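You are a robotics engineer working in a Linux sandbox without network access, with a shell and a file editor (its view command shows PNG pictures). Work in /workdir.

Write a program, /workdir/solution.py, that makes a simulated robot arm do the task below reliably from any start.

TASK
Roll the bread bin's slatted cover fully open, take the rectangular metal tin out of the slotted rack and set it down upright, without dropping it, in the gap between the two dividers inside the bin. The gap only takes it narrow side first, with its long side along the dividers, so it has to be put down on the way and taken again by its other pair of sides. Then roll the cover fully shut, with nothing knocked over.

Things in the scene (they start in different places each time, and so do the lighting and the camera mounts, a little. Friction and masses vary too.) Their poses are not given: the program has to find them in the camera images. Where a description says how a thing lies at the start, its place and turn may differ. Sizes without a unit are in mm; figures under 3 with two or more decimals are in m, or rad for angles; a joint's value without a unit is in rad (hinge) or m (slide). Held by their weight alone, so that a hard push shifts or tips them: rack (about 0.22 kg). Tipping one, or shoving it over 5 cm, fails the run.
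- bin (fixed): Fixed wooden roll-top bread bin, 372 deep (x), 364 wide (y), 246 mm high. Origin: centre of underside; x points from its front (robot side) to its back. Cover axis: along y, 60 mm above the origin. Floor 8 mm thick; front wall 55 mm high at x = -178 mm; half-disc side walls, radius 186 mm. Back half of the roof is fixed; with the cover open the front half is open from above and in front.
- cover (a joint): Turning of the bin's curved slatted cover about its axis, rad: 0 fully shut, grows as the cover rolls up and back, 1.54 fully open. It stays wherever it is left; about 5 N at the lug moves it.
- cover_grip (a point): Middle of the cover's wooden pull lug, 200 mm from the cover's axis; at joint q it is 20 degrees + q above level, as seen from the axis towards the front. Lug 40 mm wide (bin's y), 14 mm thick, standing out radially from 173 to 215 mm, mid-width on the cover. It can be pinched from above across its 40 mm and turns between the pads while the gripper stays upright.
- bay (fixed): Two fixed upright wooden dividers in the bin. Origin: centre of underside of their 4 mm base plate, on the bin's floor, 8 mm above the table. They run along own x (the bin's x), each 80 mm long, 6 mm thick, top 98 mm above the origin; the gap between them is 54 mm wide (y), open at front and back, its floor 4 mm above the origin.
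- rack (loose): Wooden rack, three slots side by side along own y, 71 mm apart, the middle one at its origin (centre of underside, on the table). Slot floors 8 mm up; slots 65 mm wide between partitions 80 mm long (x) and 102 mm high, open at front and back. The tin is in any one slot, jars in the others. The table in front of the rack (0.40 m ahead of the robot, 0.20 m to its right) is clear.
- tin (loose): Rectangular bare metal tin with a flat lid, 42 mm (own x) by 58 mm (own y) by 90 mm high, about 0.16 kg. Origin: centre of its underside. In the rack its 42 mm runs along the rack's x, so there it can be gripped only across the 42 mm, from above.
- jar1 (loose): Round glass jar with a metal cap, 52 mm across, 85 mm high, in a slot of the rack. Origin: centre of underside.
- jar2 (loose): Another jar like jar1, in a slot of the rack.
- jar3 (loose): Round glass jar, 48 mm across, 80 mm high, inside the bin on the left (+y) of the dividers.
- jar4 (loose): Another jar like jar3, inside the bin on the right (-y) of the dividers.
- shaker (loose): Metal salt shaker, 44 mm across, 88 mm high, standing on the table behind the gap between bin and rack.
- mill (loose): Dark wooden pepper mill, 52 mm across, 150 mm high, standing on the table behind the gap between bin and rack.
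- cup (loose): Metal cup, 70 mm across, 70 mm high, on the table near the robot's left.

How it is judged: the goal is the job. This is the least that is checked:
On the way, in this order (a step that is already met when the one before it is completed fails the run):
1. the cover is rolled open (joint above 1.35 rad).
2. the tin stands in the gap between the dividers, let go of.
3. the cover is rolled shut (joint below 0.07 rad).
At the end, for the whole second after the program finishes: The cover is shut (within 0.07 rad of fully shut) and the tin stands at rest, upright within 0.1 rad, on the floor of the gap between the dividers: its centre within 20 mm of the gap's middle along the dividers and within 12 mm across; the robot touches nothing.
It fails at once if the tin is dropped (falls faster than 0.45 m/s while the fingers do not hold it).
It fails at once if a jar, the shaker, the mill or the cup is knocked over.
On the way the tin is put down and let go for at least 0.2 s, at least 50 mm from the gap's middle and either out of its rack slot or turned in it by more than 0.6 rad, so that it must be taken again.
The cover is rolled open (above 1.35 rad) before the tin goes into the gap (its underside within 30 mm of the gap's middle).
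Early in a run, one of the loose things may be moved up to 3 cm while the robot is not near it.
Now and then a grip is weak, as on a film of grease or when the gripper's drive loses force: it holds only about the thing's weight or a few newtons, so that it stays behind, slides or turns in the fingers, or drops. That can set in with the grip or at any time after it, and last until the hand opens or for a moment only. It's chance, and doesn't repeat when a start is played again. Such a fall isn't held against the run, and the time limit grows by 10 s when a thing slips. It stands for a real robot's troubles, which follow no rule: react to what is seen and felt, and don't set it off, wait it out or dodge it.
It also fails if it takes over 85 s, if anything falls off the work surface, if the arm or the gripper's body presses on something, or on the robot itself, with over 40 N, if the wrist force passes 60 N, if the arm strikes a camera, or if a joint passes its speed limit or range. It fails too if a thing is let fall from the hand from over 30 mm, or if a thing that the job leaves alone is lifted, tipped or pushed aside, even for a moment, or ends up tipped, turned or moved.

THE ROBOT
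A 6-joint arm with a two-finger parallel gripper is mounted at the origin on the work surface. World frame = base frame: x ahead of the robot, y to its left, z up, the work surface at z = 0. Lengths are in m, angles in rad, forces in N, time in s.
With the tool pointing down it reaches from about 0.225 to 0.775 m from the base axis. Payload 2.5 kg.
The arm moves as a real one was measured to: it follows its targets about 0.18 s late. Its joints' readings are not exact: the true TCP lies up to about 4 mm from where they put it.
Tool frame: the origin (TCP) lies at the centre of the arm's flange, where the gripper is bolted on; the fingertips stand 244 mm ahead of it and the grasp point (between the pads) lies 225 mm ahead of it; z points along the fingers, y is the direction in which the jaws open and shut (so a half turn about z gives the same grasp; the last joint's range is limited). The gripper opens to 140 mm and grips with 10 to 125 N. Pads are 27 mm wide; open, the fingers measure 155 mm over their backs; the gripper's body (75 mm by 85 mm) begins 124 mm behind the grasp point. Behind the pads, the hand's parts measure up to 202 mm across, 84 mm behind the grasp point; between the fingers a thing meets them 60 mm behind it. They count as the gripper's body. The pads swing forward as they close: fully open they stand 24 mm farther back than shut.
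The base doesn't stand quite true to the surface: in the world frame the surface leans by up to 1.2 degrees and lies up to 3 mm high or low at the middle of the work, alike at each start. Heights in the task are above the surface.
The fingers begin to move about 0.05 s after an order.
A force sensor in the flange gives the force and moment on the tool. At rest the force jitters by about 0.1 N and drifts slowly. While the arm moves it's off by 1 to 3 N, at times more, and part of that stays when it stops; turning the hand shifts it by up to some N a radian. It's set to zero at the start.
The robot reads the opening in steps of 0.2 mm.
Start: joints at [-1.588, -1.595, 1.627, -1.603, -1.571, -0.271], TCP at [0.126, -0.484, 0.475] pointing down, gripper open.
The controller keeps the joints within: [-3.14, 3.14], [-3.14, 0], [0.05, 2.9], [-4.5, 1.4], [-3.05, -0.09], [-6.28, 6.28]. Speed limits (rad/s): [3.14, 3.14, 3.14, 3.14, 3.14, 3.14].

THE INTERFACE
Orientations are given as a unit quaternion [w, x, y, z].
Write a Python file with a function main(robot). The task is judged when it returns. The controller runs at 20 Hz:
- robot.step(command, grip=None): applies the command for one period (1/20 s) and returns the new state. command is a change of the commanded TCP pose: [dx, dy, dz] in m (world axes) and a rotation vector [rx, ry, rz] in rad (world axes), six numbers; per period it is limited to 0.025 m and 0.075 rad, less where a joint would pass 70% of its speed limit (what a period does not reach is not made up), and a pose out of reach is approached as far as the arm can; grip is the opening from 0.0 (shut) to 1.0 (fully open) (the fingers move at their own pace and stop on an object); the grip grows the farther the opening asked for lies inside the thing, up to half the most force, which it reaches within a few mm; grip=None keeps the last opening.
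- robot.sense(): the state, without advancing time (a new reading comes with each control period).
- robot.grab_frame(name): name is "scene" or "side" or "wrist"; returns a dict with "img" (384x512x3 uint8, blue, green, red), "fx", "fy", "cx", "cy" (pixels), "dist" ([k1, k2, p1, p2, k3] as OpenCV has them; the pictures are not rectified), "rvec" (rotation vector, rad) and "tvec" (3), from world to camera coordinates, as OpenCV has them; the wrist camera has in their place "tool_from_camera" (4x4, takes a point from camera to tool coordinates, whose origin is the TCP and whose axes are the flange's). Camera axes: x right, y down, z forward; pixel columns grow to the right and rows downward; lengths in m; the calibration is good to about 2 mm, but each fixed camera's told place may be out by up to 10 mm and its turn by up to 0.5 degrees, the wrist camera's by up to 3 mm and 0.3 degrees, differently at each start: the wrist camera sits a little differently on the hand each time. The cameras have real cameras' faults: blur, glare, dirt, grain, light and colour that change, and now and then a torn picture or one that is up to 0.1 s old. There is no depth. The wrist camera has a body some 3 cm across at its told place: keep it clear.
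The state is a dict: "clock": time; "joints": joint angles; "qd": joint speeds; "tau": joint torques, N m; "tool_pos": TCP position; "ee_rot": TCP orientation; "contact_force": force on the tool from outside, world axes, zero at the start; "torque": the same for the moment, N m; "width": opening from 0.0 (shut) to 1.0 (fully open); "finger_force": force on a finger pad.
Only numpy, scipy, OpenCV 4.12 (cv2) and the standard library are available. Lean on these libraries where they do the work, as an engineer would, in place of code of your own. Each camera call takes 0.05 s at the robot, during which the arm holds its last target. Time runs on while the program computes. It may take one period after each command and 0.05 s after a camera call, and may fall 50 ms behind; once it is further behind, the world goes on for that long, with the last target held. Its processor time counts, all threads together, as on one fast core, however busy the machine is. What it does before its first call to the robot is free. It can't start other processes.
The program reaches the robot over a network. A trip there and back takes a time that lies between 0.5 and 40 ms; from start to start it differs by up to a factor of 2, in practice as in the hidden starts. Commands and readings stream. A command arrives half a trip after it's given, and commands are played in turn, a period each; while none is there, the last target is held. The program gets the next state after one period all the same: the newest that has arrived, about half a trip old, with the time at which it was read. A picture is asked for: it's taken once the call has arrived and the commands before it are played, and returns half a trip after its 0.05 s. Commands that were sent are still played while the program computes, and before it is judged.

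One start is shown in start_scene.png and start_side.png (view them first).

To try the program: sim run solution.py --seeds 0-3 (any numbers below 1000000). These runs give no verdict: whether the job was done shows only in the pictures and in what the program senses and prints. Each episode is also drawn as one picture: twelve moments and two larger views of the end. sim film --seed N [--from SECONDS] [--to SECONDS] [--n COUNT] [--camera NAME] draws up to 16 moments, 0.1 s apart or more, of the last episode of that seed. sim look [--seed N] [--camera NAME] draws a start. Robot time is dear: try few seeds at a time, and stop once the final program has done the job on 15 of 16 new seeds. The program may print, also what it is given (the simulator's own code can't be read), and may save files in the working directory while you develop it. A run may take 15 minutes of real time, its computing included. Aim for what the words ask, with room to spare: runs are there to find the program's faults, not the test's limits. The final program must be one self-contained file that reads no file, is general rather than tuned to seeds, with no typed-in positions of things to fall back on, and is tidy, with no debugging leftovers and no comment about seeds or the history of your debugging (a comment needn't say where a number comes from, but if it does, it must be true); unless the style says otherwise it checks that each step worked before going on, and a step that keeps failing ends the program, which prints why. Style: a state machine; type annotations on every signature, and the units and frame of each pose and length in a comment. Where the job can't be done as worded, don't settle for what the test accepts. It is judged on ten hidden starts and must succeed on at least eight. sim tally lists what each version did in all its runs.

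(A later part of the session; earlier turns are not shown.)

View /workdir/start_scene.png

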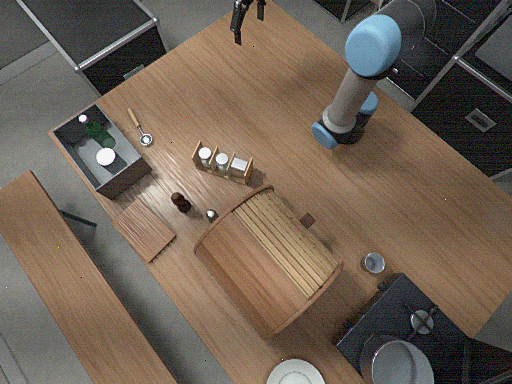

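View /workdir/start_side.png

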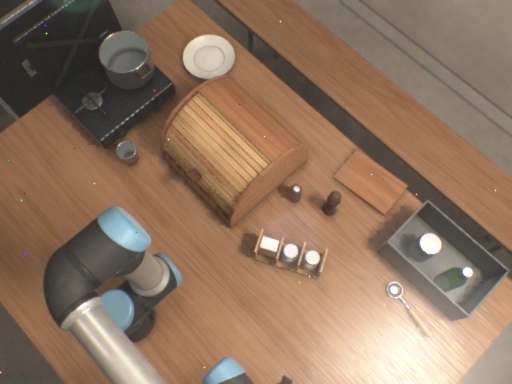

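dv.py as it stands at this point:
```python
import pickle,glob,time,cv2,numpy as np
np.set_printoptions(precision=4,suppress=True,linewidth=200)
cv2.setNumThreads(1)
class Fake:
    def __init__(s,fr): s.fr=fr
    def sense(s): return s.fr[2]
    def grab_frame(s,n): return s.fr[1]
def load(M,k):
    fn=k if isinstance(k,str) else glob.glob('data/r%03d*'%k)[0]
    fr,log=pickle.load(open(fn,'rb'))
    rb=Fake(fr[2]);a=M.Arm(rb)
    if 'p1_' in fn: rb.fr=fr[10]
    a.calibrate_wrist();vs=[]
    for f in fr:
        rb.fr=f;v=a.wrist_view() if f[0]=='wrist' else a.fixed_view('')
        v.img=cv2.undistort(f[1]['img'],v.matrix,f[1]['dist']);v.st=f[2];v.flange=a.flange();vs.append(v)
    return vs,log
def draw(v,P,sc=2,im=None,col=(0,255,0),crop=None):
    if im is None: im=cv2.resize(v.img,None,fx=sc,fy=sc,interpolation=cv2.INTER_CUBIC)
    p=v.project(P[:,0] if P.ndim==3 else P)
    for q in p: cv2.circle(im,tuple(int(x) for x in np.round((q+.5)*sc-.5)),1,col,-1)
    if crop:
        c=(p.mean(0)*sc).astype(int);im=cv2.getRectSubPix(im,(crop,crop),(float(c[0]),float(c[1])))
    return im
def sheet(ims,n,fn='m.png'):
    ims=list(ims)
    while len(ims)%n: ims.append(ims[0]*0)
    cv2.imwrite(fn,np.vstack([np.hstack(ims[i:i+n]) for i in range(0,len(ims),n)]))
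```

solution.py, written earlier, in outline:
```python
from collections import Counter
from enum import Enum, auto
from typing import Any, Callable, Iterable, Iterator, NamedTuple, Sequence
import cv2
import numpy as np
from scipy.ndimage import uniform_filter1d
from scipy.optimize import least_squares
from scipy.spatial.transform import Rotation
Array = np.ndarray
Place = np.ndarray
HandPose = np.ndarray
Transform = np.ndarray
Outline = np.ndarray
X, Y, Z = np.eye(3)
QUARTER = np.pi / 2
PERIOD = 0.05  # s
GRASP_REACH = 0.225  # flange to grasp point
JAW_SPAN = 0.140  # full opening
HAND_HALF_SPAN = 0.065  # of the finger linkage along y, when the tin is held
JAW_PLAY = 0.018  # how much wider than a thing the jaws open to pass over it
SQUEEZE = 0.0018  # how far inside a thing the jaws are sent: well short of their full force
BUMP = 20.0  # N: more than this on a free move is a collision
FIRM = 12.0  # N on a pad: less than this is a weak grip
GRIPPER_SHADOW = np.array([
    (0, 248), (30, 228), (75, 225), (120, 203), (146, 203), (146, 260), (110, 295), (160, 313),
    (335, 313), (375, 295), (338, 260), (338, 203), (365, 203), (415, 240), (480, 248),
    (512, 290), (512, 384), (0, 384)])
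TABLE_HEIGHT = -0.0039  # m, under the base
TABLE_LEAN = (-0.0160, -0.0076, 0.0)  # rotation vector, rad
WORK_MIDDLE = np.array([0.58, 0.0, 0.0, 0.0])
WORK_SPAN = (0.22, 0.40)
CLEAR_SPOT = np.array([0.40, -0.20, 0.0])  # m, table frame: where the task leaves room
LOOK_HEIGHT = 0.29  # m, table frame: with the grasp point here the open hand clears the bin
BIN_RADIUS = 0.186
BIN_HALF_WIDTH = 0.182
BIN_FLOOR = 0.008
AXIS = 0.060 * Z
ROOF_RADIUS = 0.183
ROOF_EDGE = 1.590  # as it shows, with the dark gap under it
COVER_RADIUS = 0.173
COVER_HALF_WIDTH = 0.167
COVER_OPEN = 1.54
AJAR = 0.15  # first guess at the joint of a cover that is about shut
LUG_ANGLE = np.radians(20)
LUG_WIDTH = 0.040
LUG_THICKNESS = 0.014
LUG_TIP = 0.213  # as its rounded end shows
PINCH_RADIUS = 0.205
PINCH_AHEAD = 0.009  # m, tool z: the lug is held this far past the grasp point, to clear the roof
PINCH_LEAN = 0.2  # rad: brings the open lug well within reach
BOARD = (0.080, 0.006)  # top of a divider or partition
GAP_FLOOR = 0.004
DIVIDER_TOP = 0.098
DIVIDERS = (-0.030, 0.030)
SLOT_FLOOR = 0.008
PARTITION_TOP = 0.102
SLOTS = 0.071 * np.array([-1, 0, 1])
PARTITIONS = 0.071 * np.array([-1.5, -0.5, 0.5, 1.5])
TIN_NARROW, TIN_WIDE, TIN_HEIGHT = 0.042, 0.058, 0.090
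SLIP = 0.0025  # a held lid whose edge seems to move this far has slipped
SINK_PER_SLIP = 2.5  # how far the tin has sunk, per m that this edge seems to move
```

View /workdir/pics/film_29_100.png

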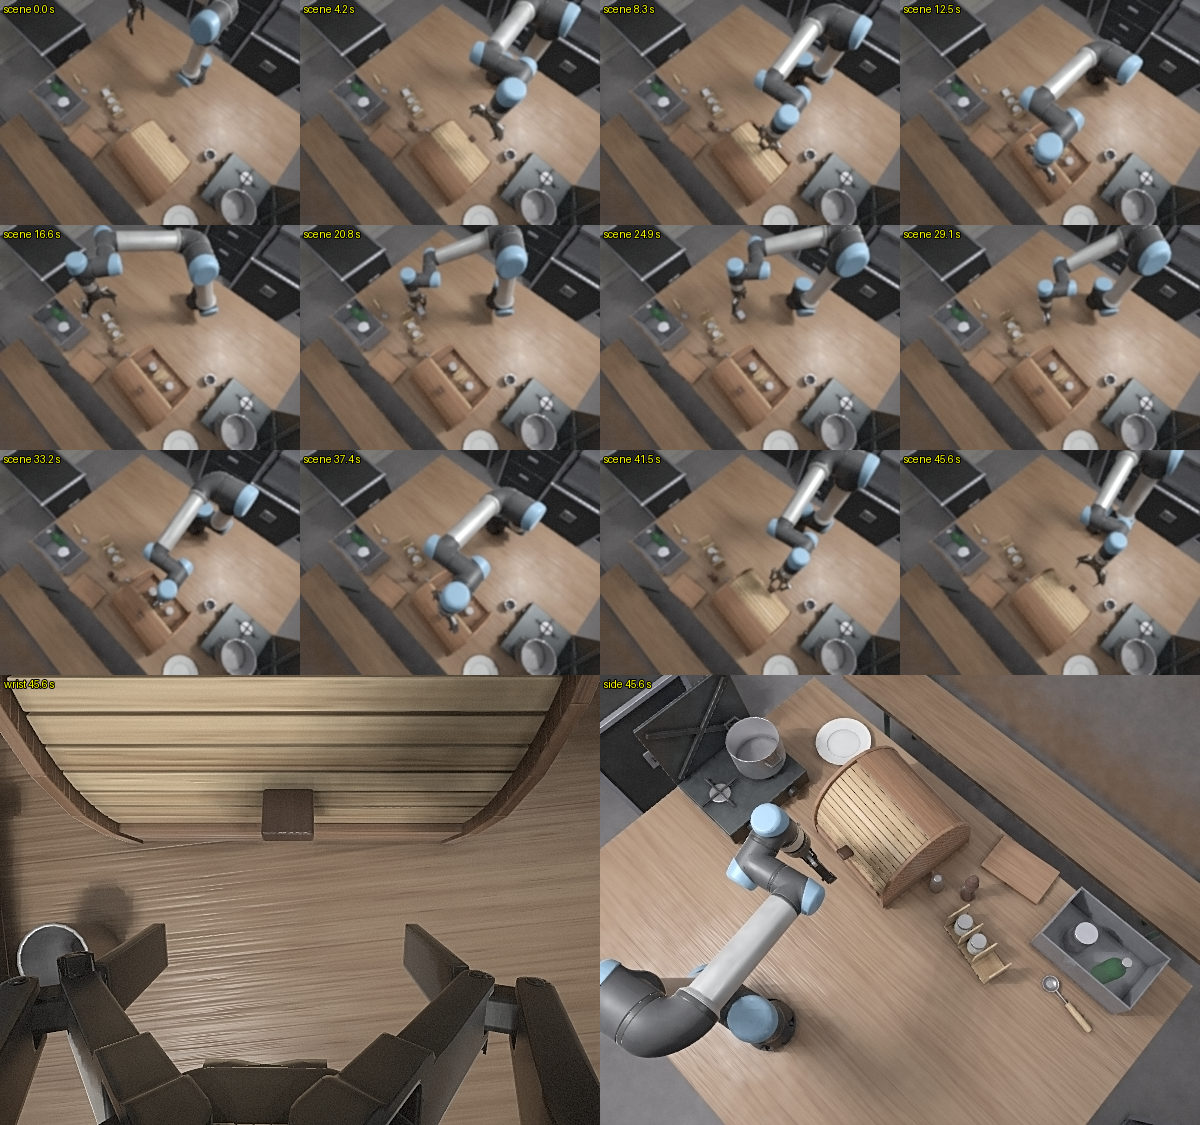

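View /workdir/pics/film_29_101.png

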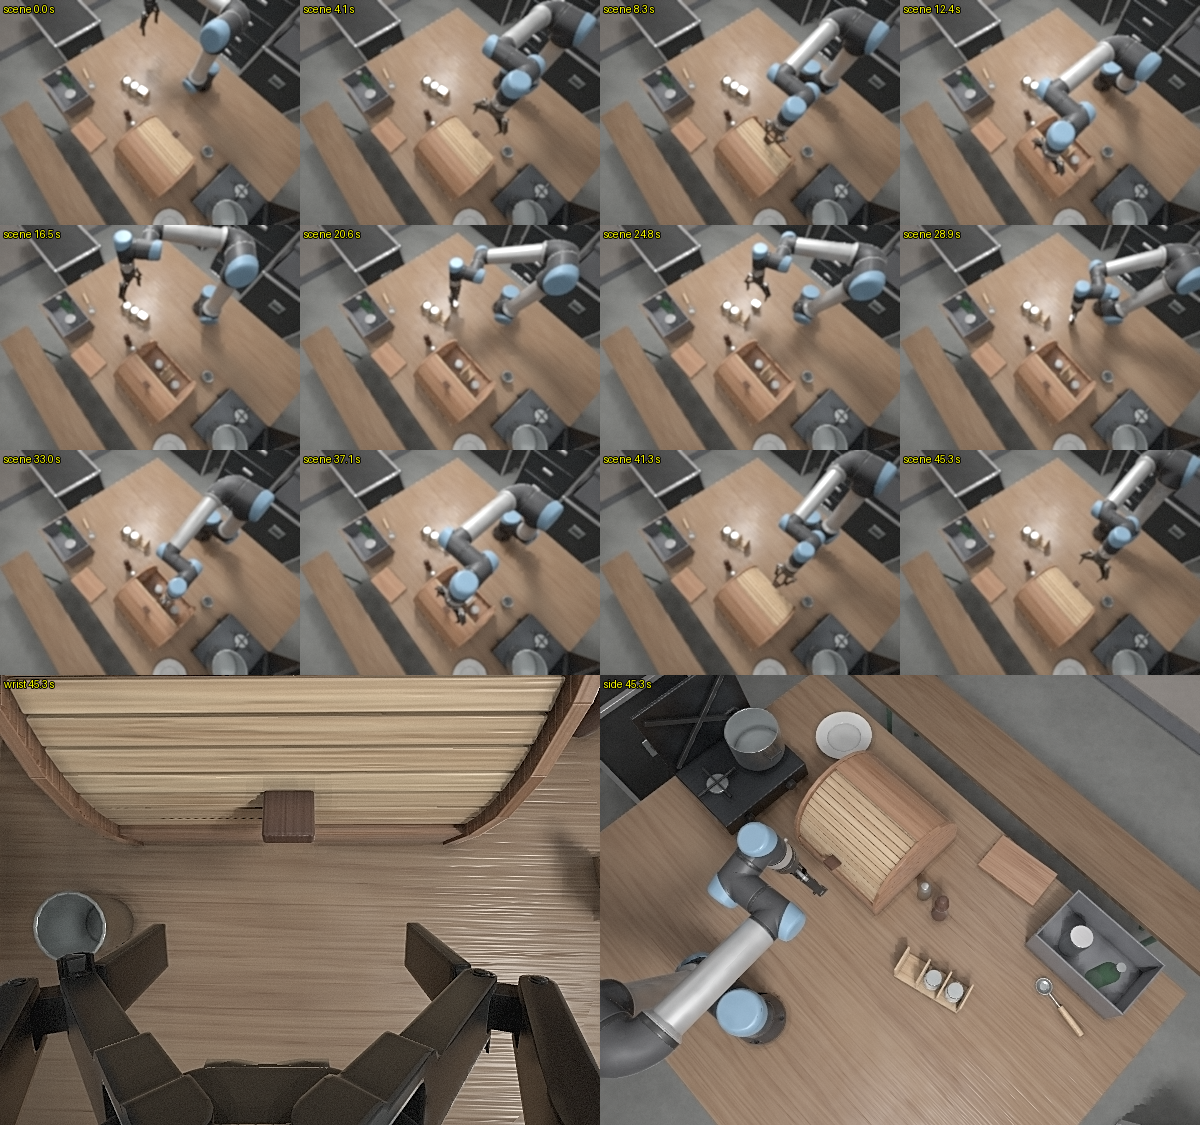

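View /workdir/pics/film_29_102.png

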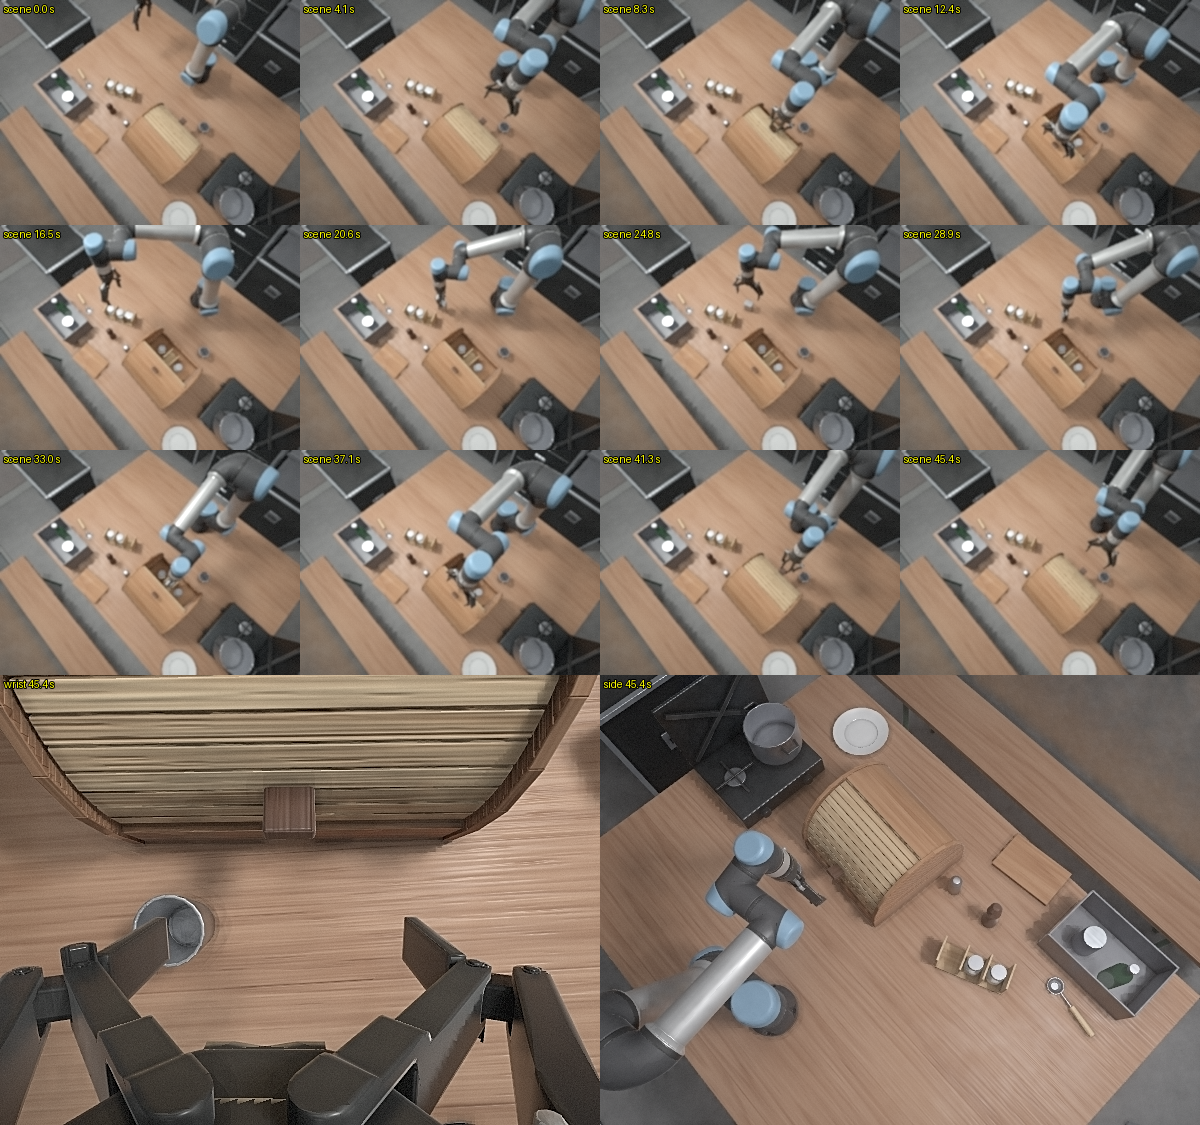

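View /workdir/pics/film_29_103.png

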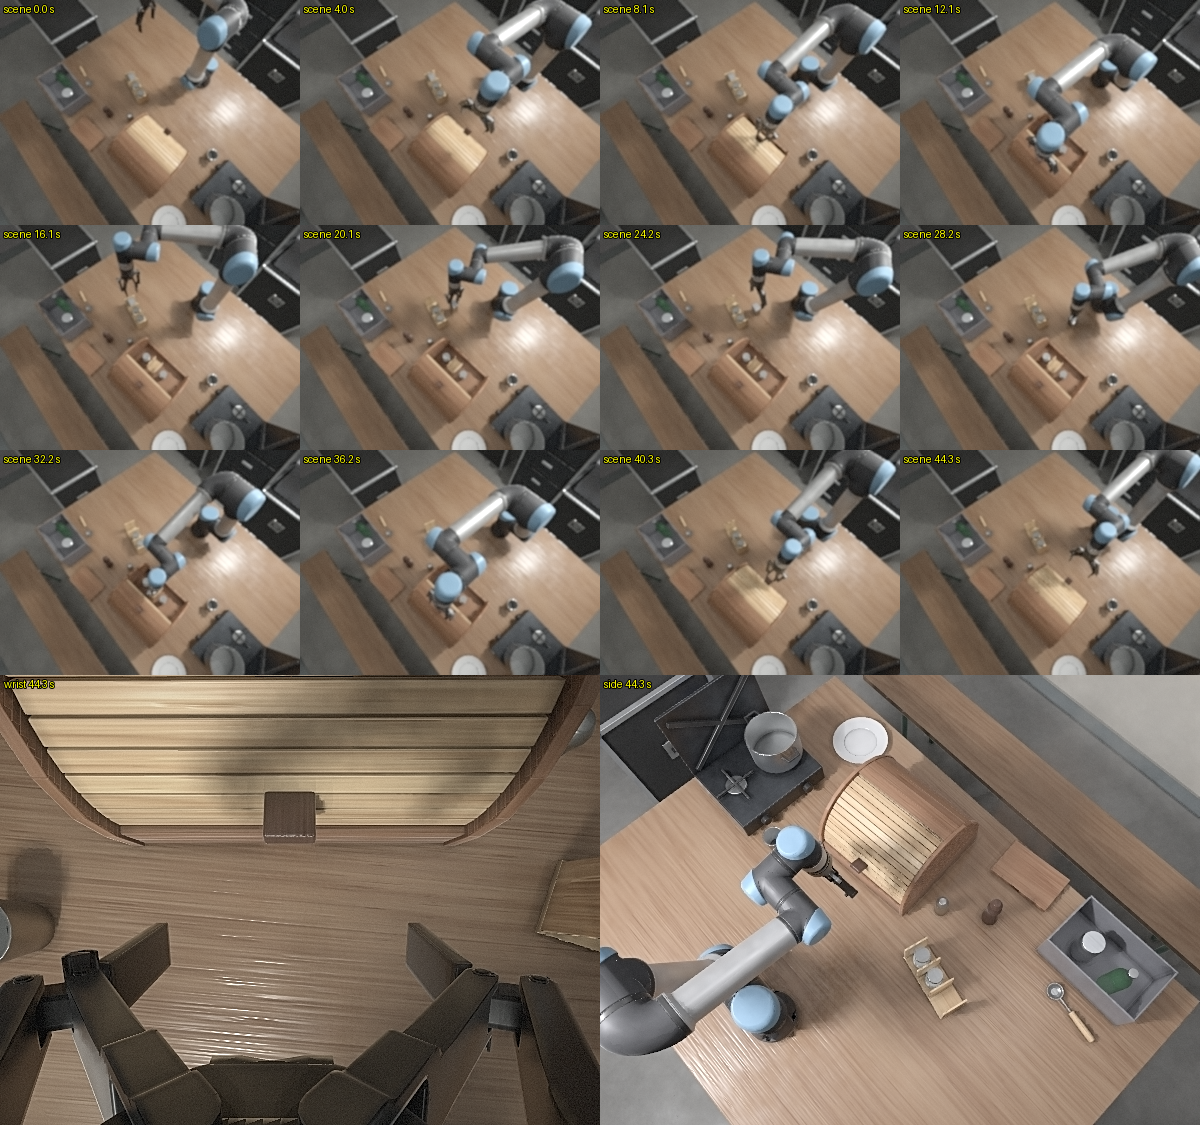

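```bash
cd /workdir && sim run solution.py --seeds 104-109
```

```text
seed 104: ran (44.73 s, 0.34 s of it while the program computed)
  peaks (forces smoothed over 0.04 s; joint_speed as a share of its limit): {'wrist_N': 18.05, 'joint_speed': 0.53}
  printed:
      0.0 s  SURVEY
      0.0 s  FIND_BIN
      4.9 s  OPEN_COVER
     12.2 s  FIND_GAP
     14.2 s  FIND_RACK
     15.9 s  TAKE_FROM_RACK
     22.2 s  FIND_TIN
     24.6 s  PUT_IN_GAP
     33.6 s  FIND_TIN
     34.9 s  SHUT_COVER
     43.4 s  done: the tin stands in the gap and the cover is shut
seed 105: ran (44.94 s, 0.37 s of it while the program computed)
  peaks (forces smoothed over 0.04 s; joint_speed as a share of its limit): {'wrist_N': 17.18, 'joint_speed': 0.54}
  printed:
      0.0 s  SURVEY
      0.0 s  FIND_BIN
      5.0 s  OPEN_COVER
     12.9 s  FIND_GAP
     14.9 s  FIND_RACK
     16.6 s  TAKE_FROM_RACK
     23.0 s  FIND_TIN
     25.4 s  PUT_IN_GAP
     33.8 s  FIND_TIN
     35.2 s  SHUT_COVER
     43.6 s  done: the tin stands in the gap and the cover is shut
seed 106: ran (45.25 s, 0.38 s of it while the program computed)
  peaks (forces smoothed over 0.04 s; joint_speed as a share of its limit): {'wrist_N': 15.83, 'joint_speed': 0.53}
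  printed:
      0.0 s  SURVEY
      0.0 s  FIND_BIN
      5.0 s  OPEN_COVER
     12.6 s  FIND_GAP
     14.5 s  FIND_RACK
     16.4 s  TAKE_FROM_RACK
     23.2 s  FIND_TIN
     25.6 s  PUT_IN_GAP
     34.2 s  FIND_TIN
     35.5 s  SHUT_COVER
     44.0 s  done: the tin stands in the gap and the cover is shut
seed 107: ran (45.38 s, 0.4 s of it while the program computed)
  peaks (forces smoothed over 0.04 s; joint_speed as a share of its limit): {'wrist_N': 16.57, 'joint_speed': 0.55}
  printed:
      0.0 s  SURVEY
      0.0 s  FIND_BIN
      5.0 s  OPEN_COVER
     12.3 s  FIND_GAP
     14.2 s  FIND_RACK
     16.3 s  TAKE_FROM_RACK
     23.4 s  FIND_TIN
     25.8 s  PUT_IN_GAP
     34.2 s  FIND_TIN
     35.6 s  SHUT_COVER
     44.1 s  done: the tin stands in the gap and the cover is shut
seed 108: ran (46.73 s, 0.41 s of it while the program computed)
  peaks (forces smoothed over 0.04 s; joint_speed as a share of its limit): {'wrist_N': 16.91, 'joint_speed': 0.57}
  printed:
      0.0 s  SURVEY
      0.0 s  FIND_BIN
      5.1 s  OPEN_COVER
     12.8 s  FIND_GAP
     14.7 s  FIND_RACK
     17.0 s  TAKE_FROM_RACK
     24.6 s  FIND_TIN
     27.0 s  PUT_IN_GAP
     35.7 s  FIND_TIN
     37.1 s  SHUT_COVER
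     45.4 s  done: the tin stands in the gap and the cover is shut
seed 109: ran (53.84 s, 0.47 s of it while the program computed)
  peaks (forces smoothed over 0.04 s; joint_speed as a share of its limit): {'wrist_N': 17.23, 'joint_speed': 0.69}
  printed:
      0.0 s  SURVEY
      0.0 s  FIND_BIN
      5.1 s  OPEN_COVER
     12.4 s  FIND_GAP
     14.3 s  FIND_RACK
     16.5 s  TAKE_FROM_RACK
     18.8 s  TAKE_FROM_RACK failed: the grip has gone weak
     18.8 s  LET_GO
     20.0 s  FIND_TIN
     20.8 s  FIND_RACK
     21.7 s  TAKE_FROM_RACK
     28.7 s  FIND_TIN
     31.1 s  PUT_IN_GAP
     41.2 s  FIND_TIN
     43.2 s  SHUT_COVER
     52.5 s  done: the tin stands in the gap and the cover is shut
seed 104 drawn, picture: /workdir/pics/film_35_104.png
seed 105 drawn, picture: /workdir/pics/film_35_105.png
seed 106 drawn, picture: /workdir/pics/film_35_106.png
seed 107 drawn, picture: /workdir/pics/film_35_107.png
seed 108 drawn, picture: /workdir/pics/film_35_108.png
seed 109 drawn, picture: /workdir/pics/film_35_109.png
6 run
```

View /workdir/pics/film_35_109.png

```bash
cd /workdir && cat rec.py lg.py; sim film --seed 109 --from 28 --to 43.5 --n 16 --camera side
```

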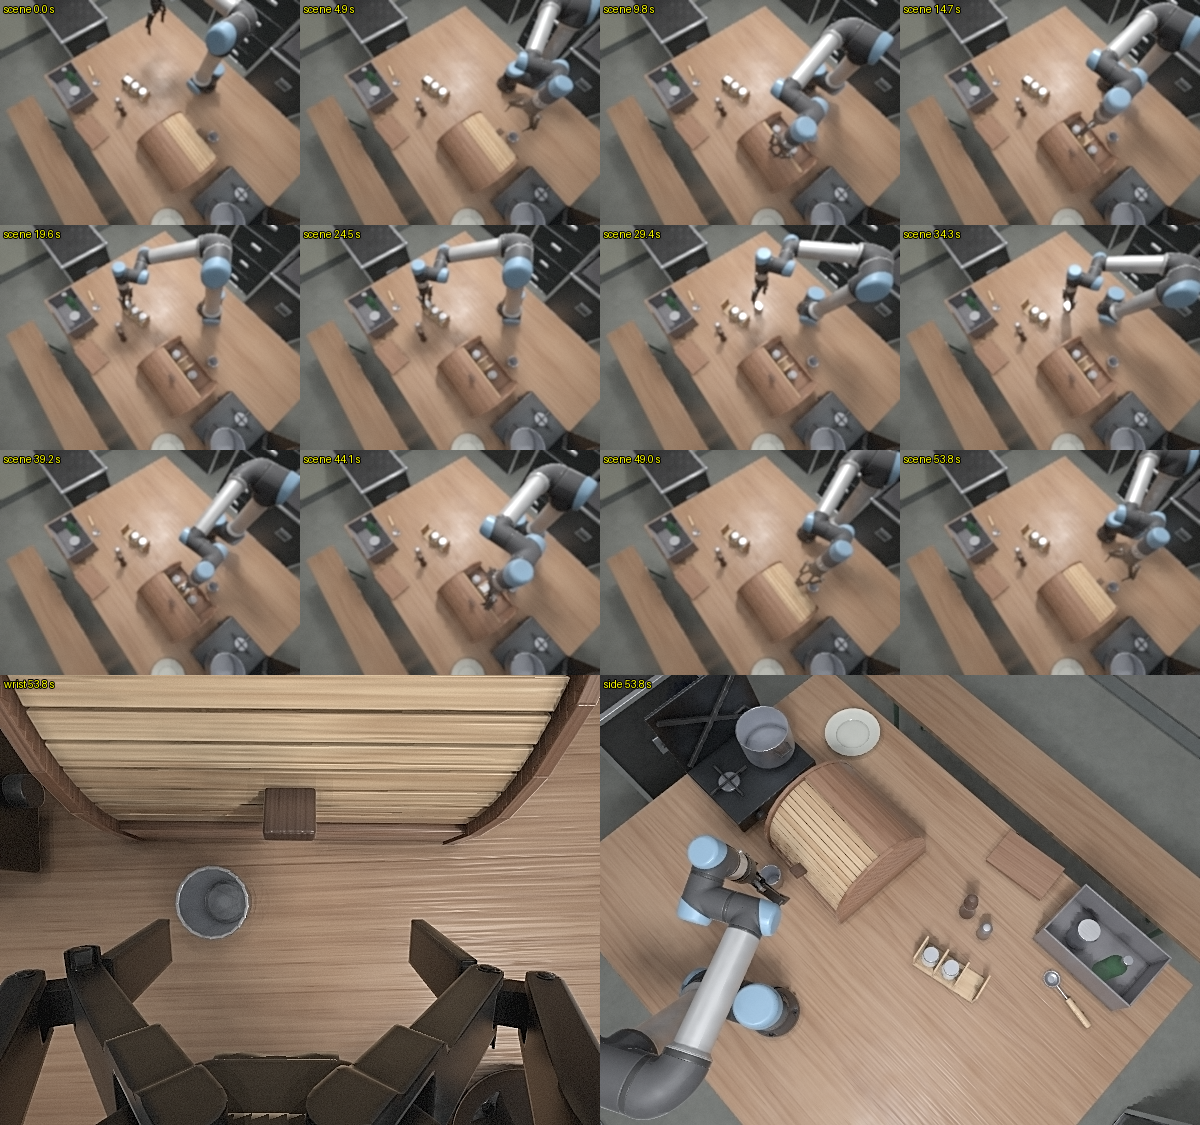

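```text

# ---- development recorder
import pickle as _pk
class _Rec:
    def __init__(s,r): s.r=r; s.frames=[]; s.log=[]; s.tag=None
    def step(s,c,g=None):
        st=s.r.step(c,g); s.log.append((np.array(c),g,st)); return st
    def sense(s): return s.r.sense()
    def grab_frame(s,n):
        f=s.r.grab_frame(n); s.frames.append((n,f,s.r.sense()))
        if n=='scene' and s.tag is None: s.tag=int(abs(f['tvec'][0])*1e6)
        return f
_main=main
def main(robot):
    np.set_printoptions(precision=4,suppress=True,linewidth=200)
    r=_Rec(robot)
    try: _main(r)
    finally:
        import os
        fn='data/r%03d_%s.pkl'%(len(os.listdir('data')),r.tag)
        _pk.dump((r.frames,r.log),open(fn,'wb')); print(fn)
import sys
import solution as M
from dv import *
fn=sorted(glob.glob('data/r*'))[-1] if sys.argv[1]=='-' else glob.glob('data/r%03d*'%int(sys.argv[1]))[0]
fr,log=pickle.load(open(fn,'rb'));rb=Fake(fr[0]);a=M.Arm(rb)
for c,g,s in log[::int(sys.argv[4]) if len(sys.argv)>4 else 1]:
    a.state=s
    if float(sys.argv[2])<s['clock']<float(sys.argv[3]): print('%.2f'%s['clock'],a.pose(),a.force().round(1),round(s['finger_force'],1),round(s['width']*140,1),np.round(s['torque'],2))
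picture: /workdir/pics/part_0_109.png
```

```bash
cd /workdir && cat solution.py rec.py > dev.py && sim run dev.py --seeds 109 && cat > sp.py <<'EOF'
import sys
import solution as M
from dv import *
np.set_printoptions(precision=3,suppress=True,linewidth=200)
fn=sorted(glob.glob('data/r*'))[-1]
fr,log=pickle.load(open(fn,'rb'));rb=Fake(fr[0]);a=M.Arm(rb)
p0=np.array(fr[0][2]['tool_pos']); cum=p0.copy()
for i,(c,g,s) in enumerate(log):
    a.state=s; cum=cum+c[:3]
    q=np.abs(s['qd'])
    still = np.abs(s['qd']).max()<0.003 and np.abs(c).max()<1e-9
    if q.max()>1.55: print('%.2f'%s['clock'],a.pose(),np.array(s['qd']),np.array(s['joints']),c)
    elif still and i%5==0: print('   %.2f offset mm'%s['clock'],1000*(cum-s['tool_pos']))
EOF
python3 sp.py
```

```text
seed 109: ran (48.78 s, 0.5 s of it while the program computed)
  peaks (forces smoothed over 0.04 s; joint_speed as a share of its limit): {'wrist_N': 18.07, 'joint_speed': 0.69}
  printed:
      0.0 s  SURVEY
      0.0 s  FIND_BIN
      5.2 s  OPEN_COVER
     12.4 s  FIND_GAP
     14.3 s  FIND_RACK
     16.5 s  TAKE_FROM_RACK
     23.6 s  FIND_TIN
     26.0 s  PUT_IN_GAP
     36.1 s  FIND_TIN
     38.1 s  SHUT_COVER
     47.4 s  done: the tin stands in the gap and the cover is shut
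    data/r023_428678.pkl
seed 109 drawn, picture: /workdir/pics/film_36_109.png
1 run
   6.89 offset mm [ 0.107 -0.311 -0.22 ]
   18.44 offset mm [-0.018 -0.016 -0.202]
   27.55 offset mm [-0.042  0.05  -0.219]
29.20 [ 0.263 -0.164  0.086 -0.097 -0.   ] [ 0.413 -0.432  0.212  0.22  -0.006  1.639] [-1.002 -2.055  2.39  -1.923 -1.573 -0.905] [ 0.     0.011 -0.     0.    -0.001 -0.065]
29.25 [ 0.262 -0.153  0.086 -0.159 -0.   ] [ 0.459 -0.415  0.195  0.221 -0.009  1.706] [-0.98  -2.076  2.4   -1.912 -1.573 -0.821] [ 0.     0.011 -0.     0.    -0.001 -0.065]
29.30 [ 0.262 -0.141  0.086 -0.223 -0.   ] [ 0.498 -0.393  0.182  0.216 -0.009  1.76 ] [-0.956 -2.097  2.41  -1.901 -1.574 -0.733] [ 0.     0.011 -0.     0.    -0.001 -0.065]
29.35 [ 0.262 -0.13   0.086 -0.287 -0.   ] [ 0.535 -0.372  0.163  0.21  -0.007  1.808] [-0.93  -2.116  2.418 -1.89  -1.574 -0.643] [ 0.     0.011 -0.     0.    -0.001 -0.065]
29.40 [ 0.262 -0.119  0.086 -0.351 -0.   ] [ 0.568 -0.349  0.148  0.203 -0.011  1.848] [-0.903 -2.134  2.426 -1.88  -1.575 -0.551] [ 0.     0.011 -0.     0.    -0.001 -0.065]
29.45 [ 0.262 -0.107  0.086 -0.416 -0.   ] [ 0.605 -0.322  0.135  0.192 -0.013  1.887] [-0.873 -2.151  2.433 -1.87  -1.575 -0.457] [ 0.     0.011 -0.     0.    -0.001 -0.065]
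29.50 [ 0.262 -0.096  0.086 -0.481 -0.   ] [ 0.639 -0.296  0.119  0.178 -0.012  1.922] [-0.842 -2.166  2.44  -1.861 -1.576 -0.361] [ 0.     0.011 -0.     0.    -0.001 -0.065]
29.55 [ 0.262 -0.084  0.086 -0.546 -0.   ] [ 0.675 -0.262  0.105  0.163 -0.013  1.958] [-0.81  -2.18   2.445 -1.853 -1.576 -0.264] [ 0.     0.011 -0.     0.    -0.001 -0.065]
29.60 [ 0.262 -0.073  0.086 -0.611 -0.   ] [ 0.71  -0.228  0.09   0.142 -0.013  1.992] [-0.775 -2.192  2.45  -1.845 -1.577 -0.164] [ 0.     0.011 -0.     0.    -0.001 -0.065]
29.65 [ 0.262 -0.061  0.086 -0.676 -0.   ] [ 0.742 -0.193  0.077  0.122 -0.013  2.027] [-0.739 -2.203  2.454 -1.838 -1.577 -0.063] [ 0.     0.011 -0.     0.    -0.001 -0.065]
29.70 [ 0.262 -0.05   0.086 -0.741 -0.   ] [ 0.776 -0.155  0.063  0.097 -0.014  2.059] [-0.701 -2.212  2.458 -1.833 -1.578  0.04 ] [ 0.     0.011 -0.     0.    -0.001 -0.065]
29.75 [ 0.262 -0.038  0.086 -0.806 -0.   ] [ 0.806 -0.112  0.049  0.073 -0.012  2.091] [-0.661 -2.218  2.46  -1.828 -1.579  0.144] [ 0.     0.011 -0.     0.    -0.001 -0.065]
29.80 [ 0.262 -0.027  0.086 -0.871 -0.   ] [ 0.836 -0.072  0.032  0.045 -0.013  2.12 ] [-0.62  -2.223  2.462 -1.825 -1.579  0.251] [ 0.     0.011 -0.     0.    -0.001 -0.065]
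29.85 [ 0.262 -0.016  0.086 -0.936 -0.   ] [ 0.86  -0.03   0.02   0.021 -0.012  2.142] [-0.578 -2.225  2.464 -1.824 -1.58   0.358] [ 0.     0.011 -0.     0.    -0.001 -0.065]
29.90 [ 0.262 -0.004  0.086 -1.    -0.   ] [ 0.882  0.009  0.005 -0.004 -0.013  2.158] [-0.534 -2.226  2.464 -1.823 -1.581  0.466] [ 0.     0.011 -0.     0.    -0.001 -0.065]
29.95 [ 0.262  0.007  0.086 -1.065 -0.   ] [ 0.898  0.052 -0.01  -0.032 -0.014  2.169] [-0.49  -2.224  2.464 -1.824 -1.581  0.575] [ 0.     0.011 -0.     0.    -0.001 -0.065]
30.00 [ 0.262  0.018  0.086 -1.129 -0.   ] [ 0.91   0.095 -0.023 -0.058 -0.012  2.174] [-0.444 -2.221  2.463 -1.827 -1.582  0.684] [ 0.     0.011 -0.     0.    -0.001 -0.065]
30.05 [ 0.262  0.03   0.086 -1.193 -0.   ] [ 0.92   0.133 -0.037 -0.085 -0.014  2.176] [-0.399 -2.215  2.462 -1.83  -1.583  0.794] [ 0.     0.011 -0.     0.    -0.001 -0.065]
30.10 [ 0.262  0.041  0.086 -1.256 -0.   ] [ 0.923  0.167 -0.048 -0.108 -0.013  2.177] [-0.353 -2.207  2.459 -1.835 -1.583  0.904] [ 0.     0.011 -0.     0.    -0.001 -0.062]
30.15 [ 0.262  0.052  0.086 -1.32  -0.   ] [ 0.918  0.204 -0.064 -0.127 -0.011  2.155] [-0.306 -2.198  2.456 -1.841 -1.584  1.013] [ 0.     0.009 -0.     0.    -0.001 -0.049]
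30.20 [ 0.262  0.063  0.086 -1.381 -0.   ] [ 0.865  0.218 -0.07  -0.135 -0.008  2.029] [-0.262 -2.187  2.453 -1.848 -1.584  1.119] [ 0.     0.006 -0.     0.    -0.001 -0.036]
30.25 [ 0.262  0.073  0.086 -1.436 -0.   ] [ 0.765  0.214 -0.073 -0.128 -0.01   1.794] [-0.221 -2.177  2.449 -1.854 -1.585  1.216] [ 0.     0.004 -0.     0.    -0.    -0.023]
   33.05 offset mm [0.023 1.385 0.155]
   35.10 offset mm [0.013 1.384 0.13 ]
   37.85 offset mm [-0.028  1.375 -0.017]
   41.21 offset mm [-0.024  1.374 -0.04 ]
   41.46 offset mm [ 0.064  1.209 -0.203]
   47.21 offset mm [-0.043  1.375 -0.024]
```

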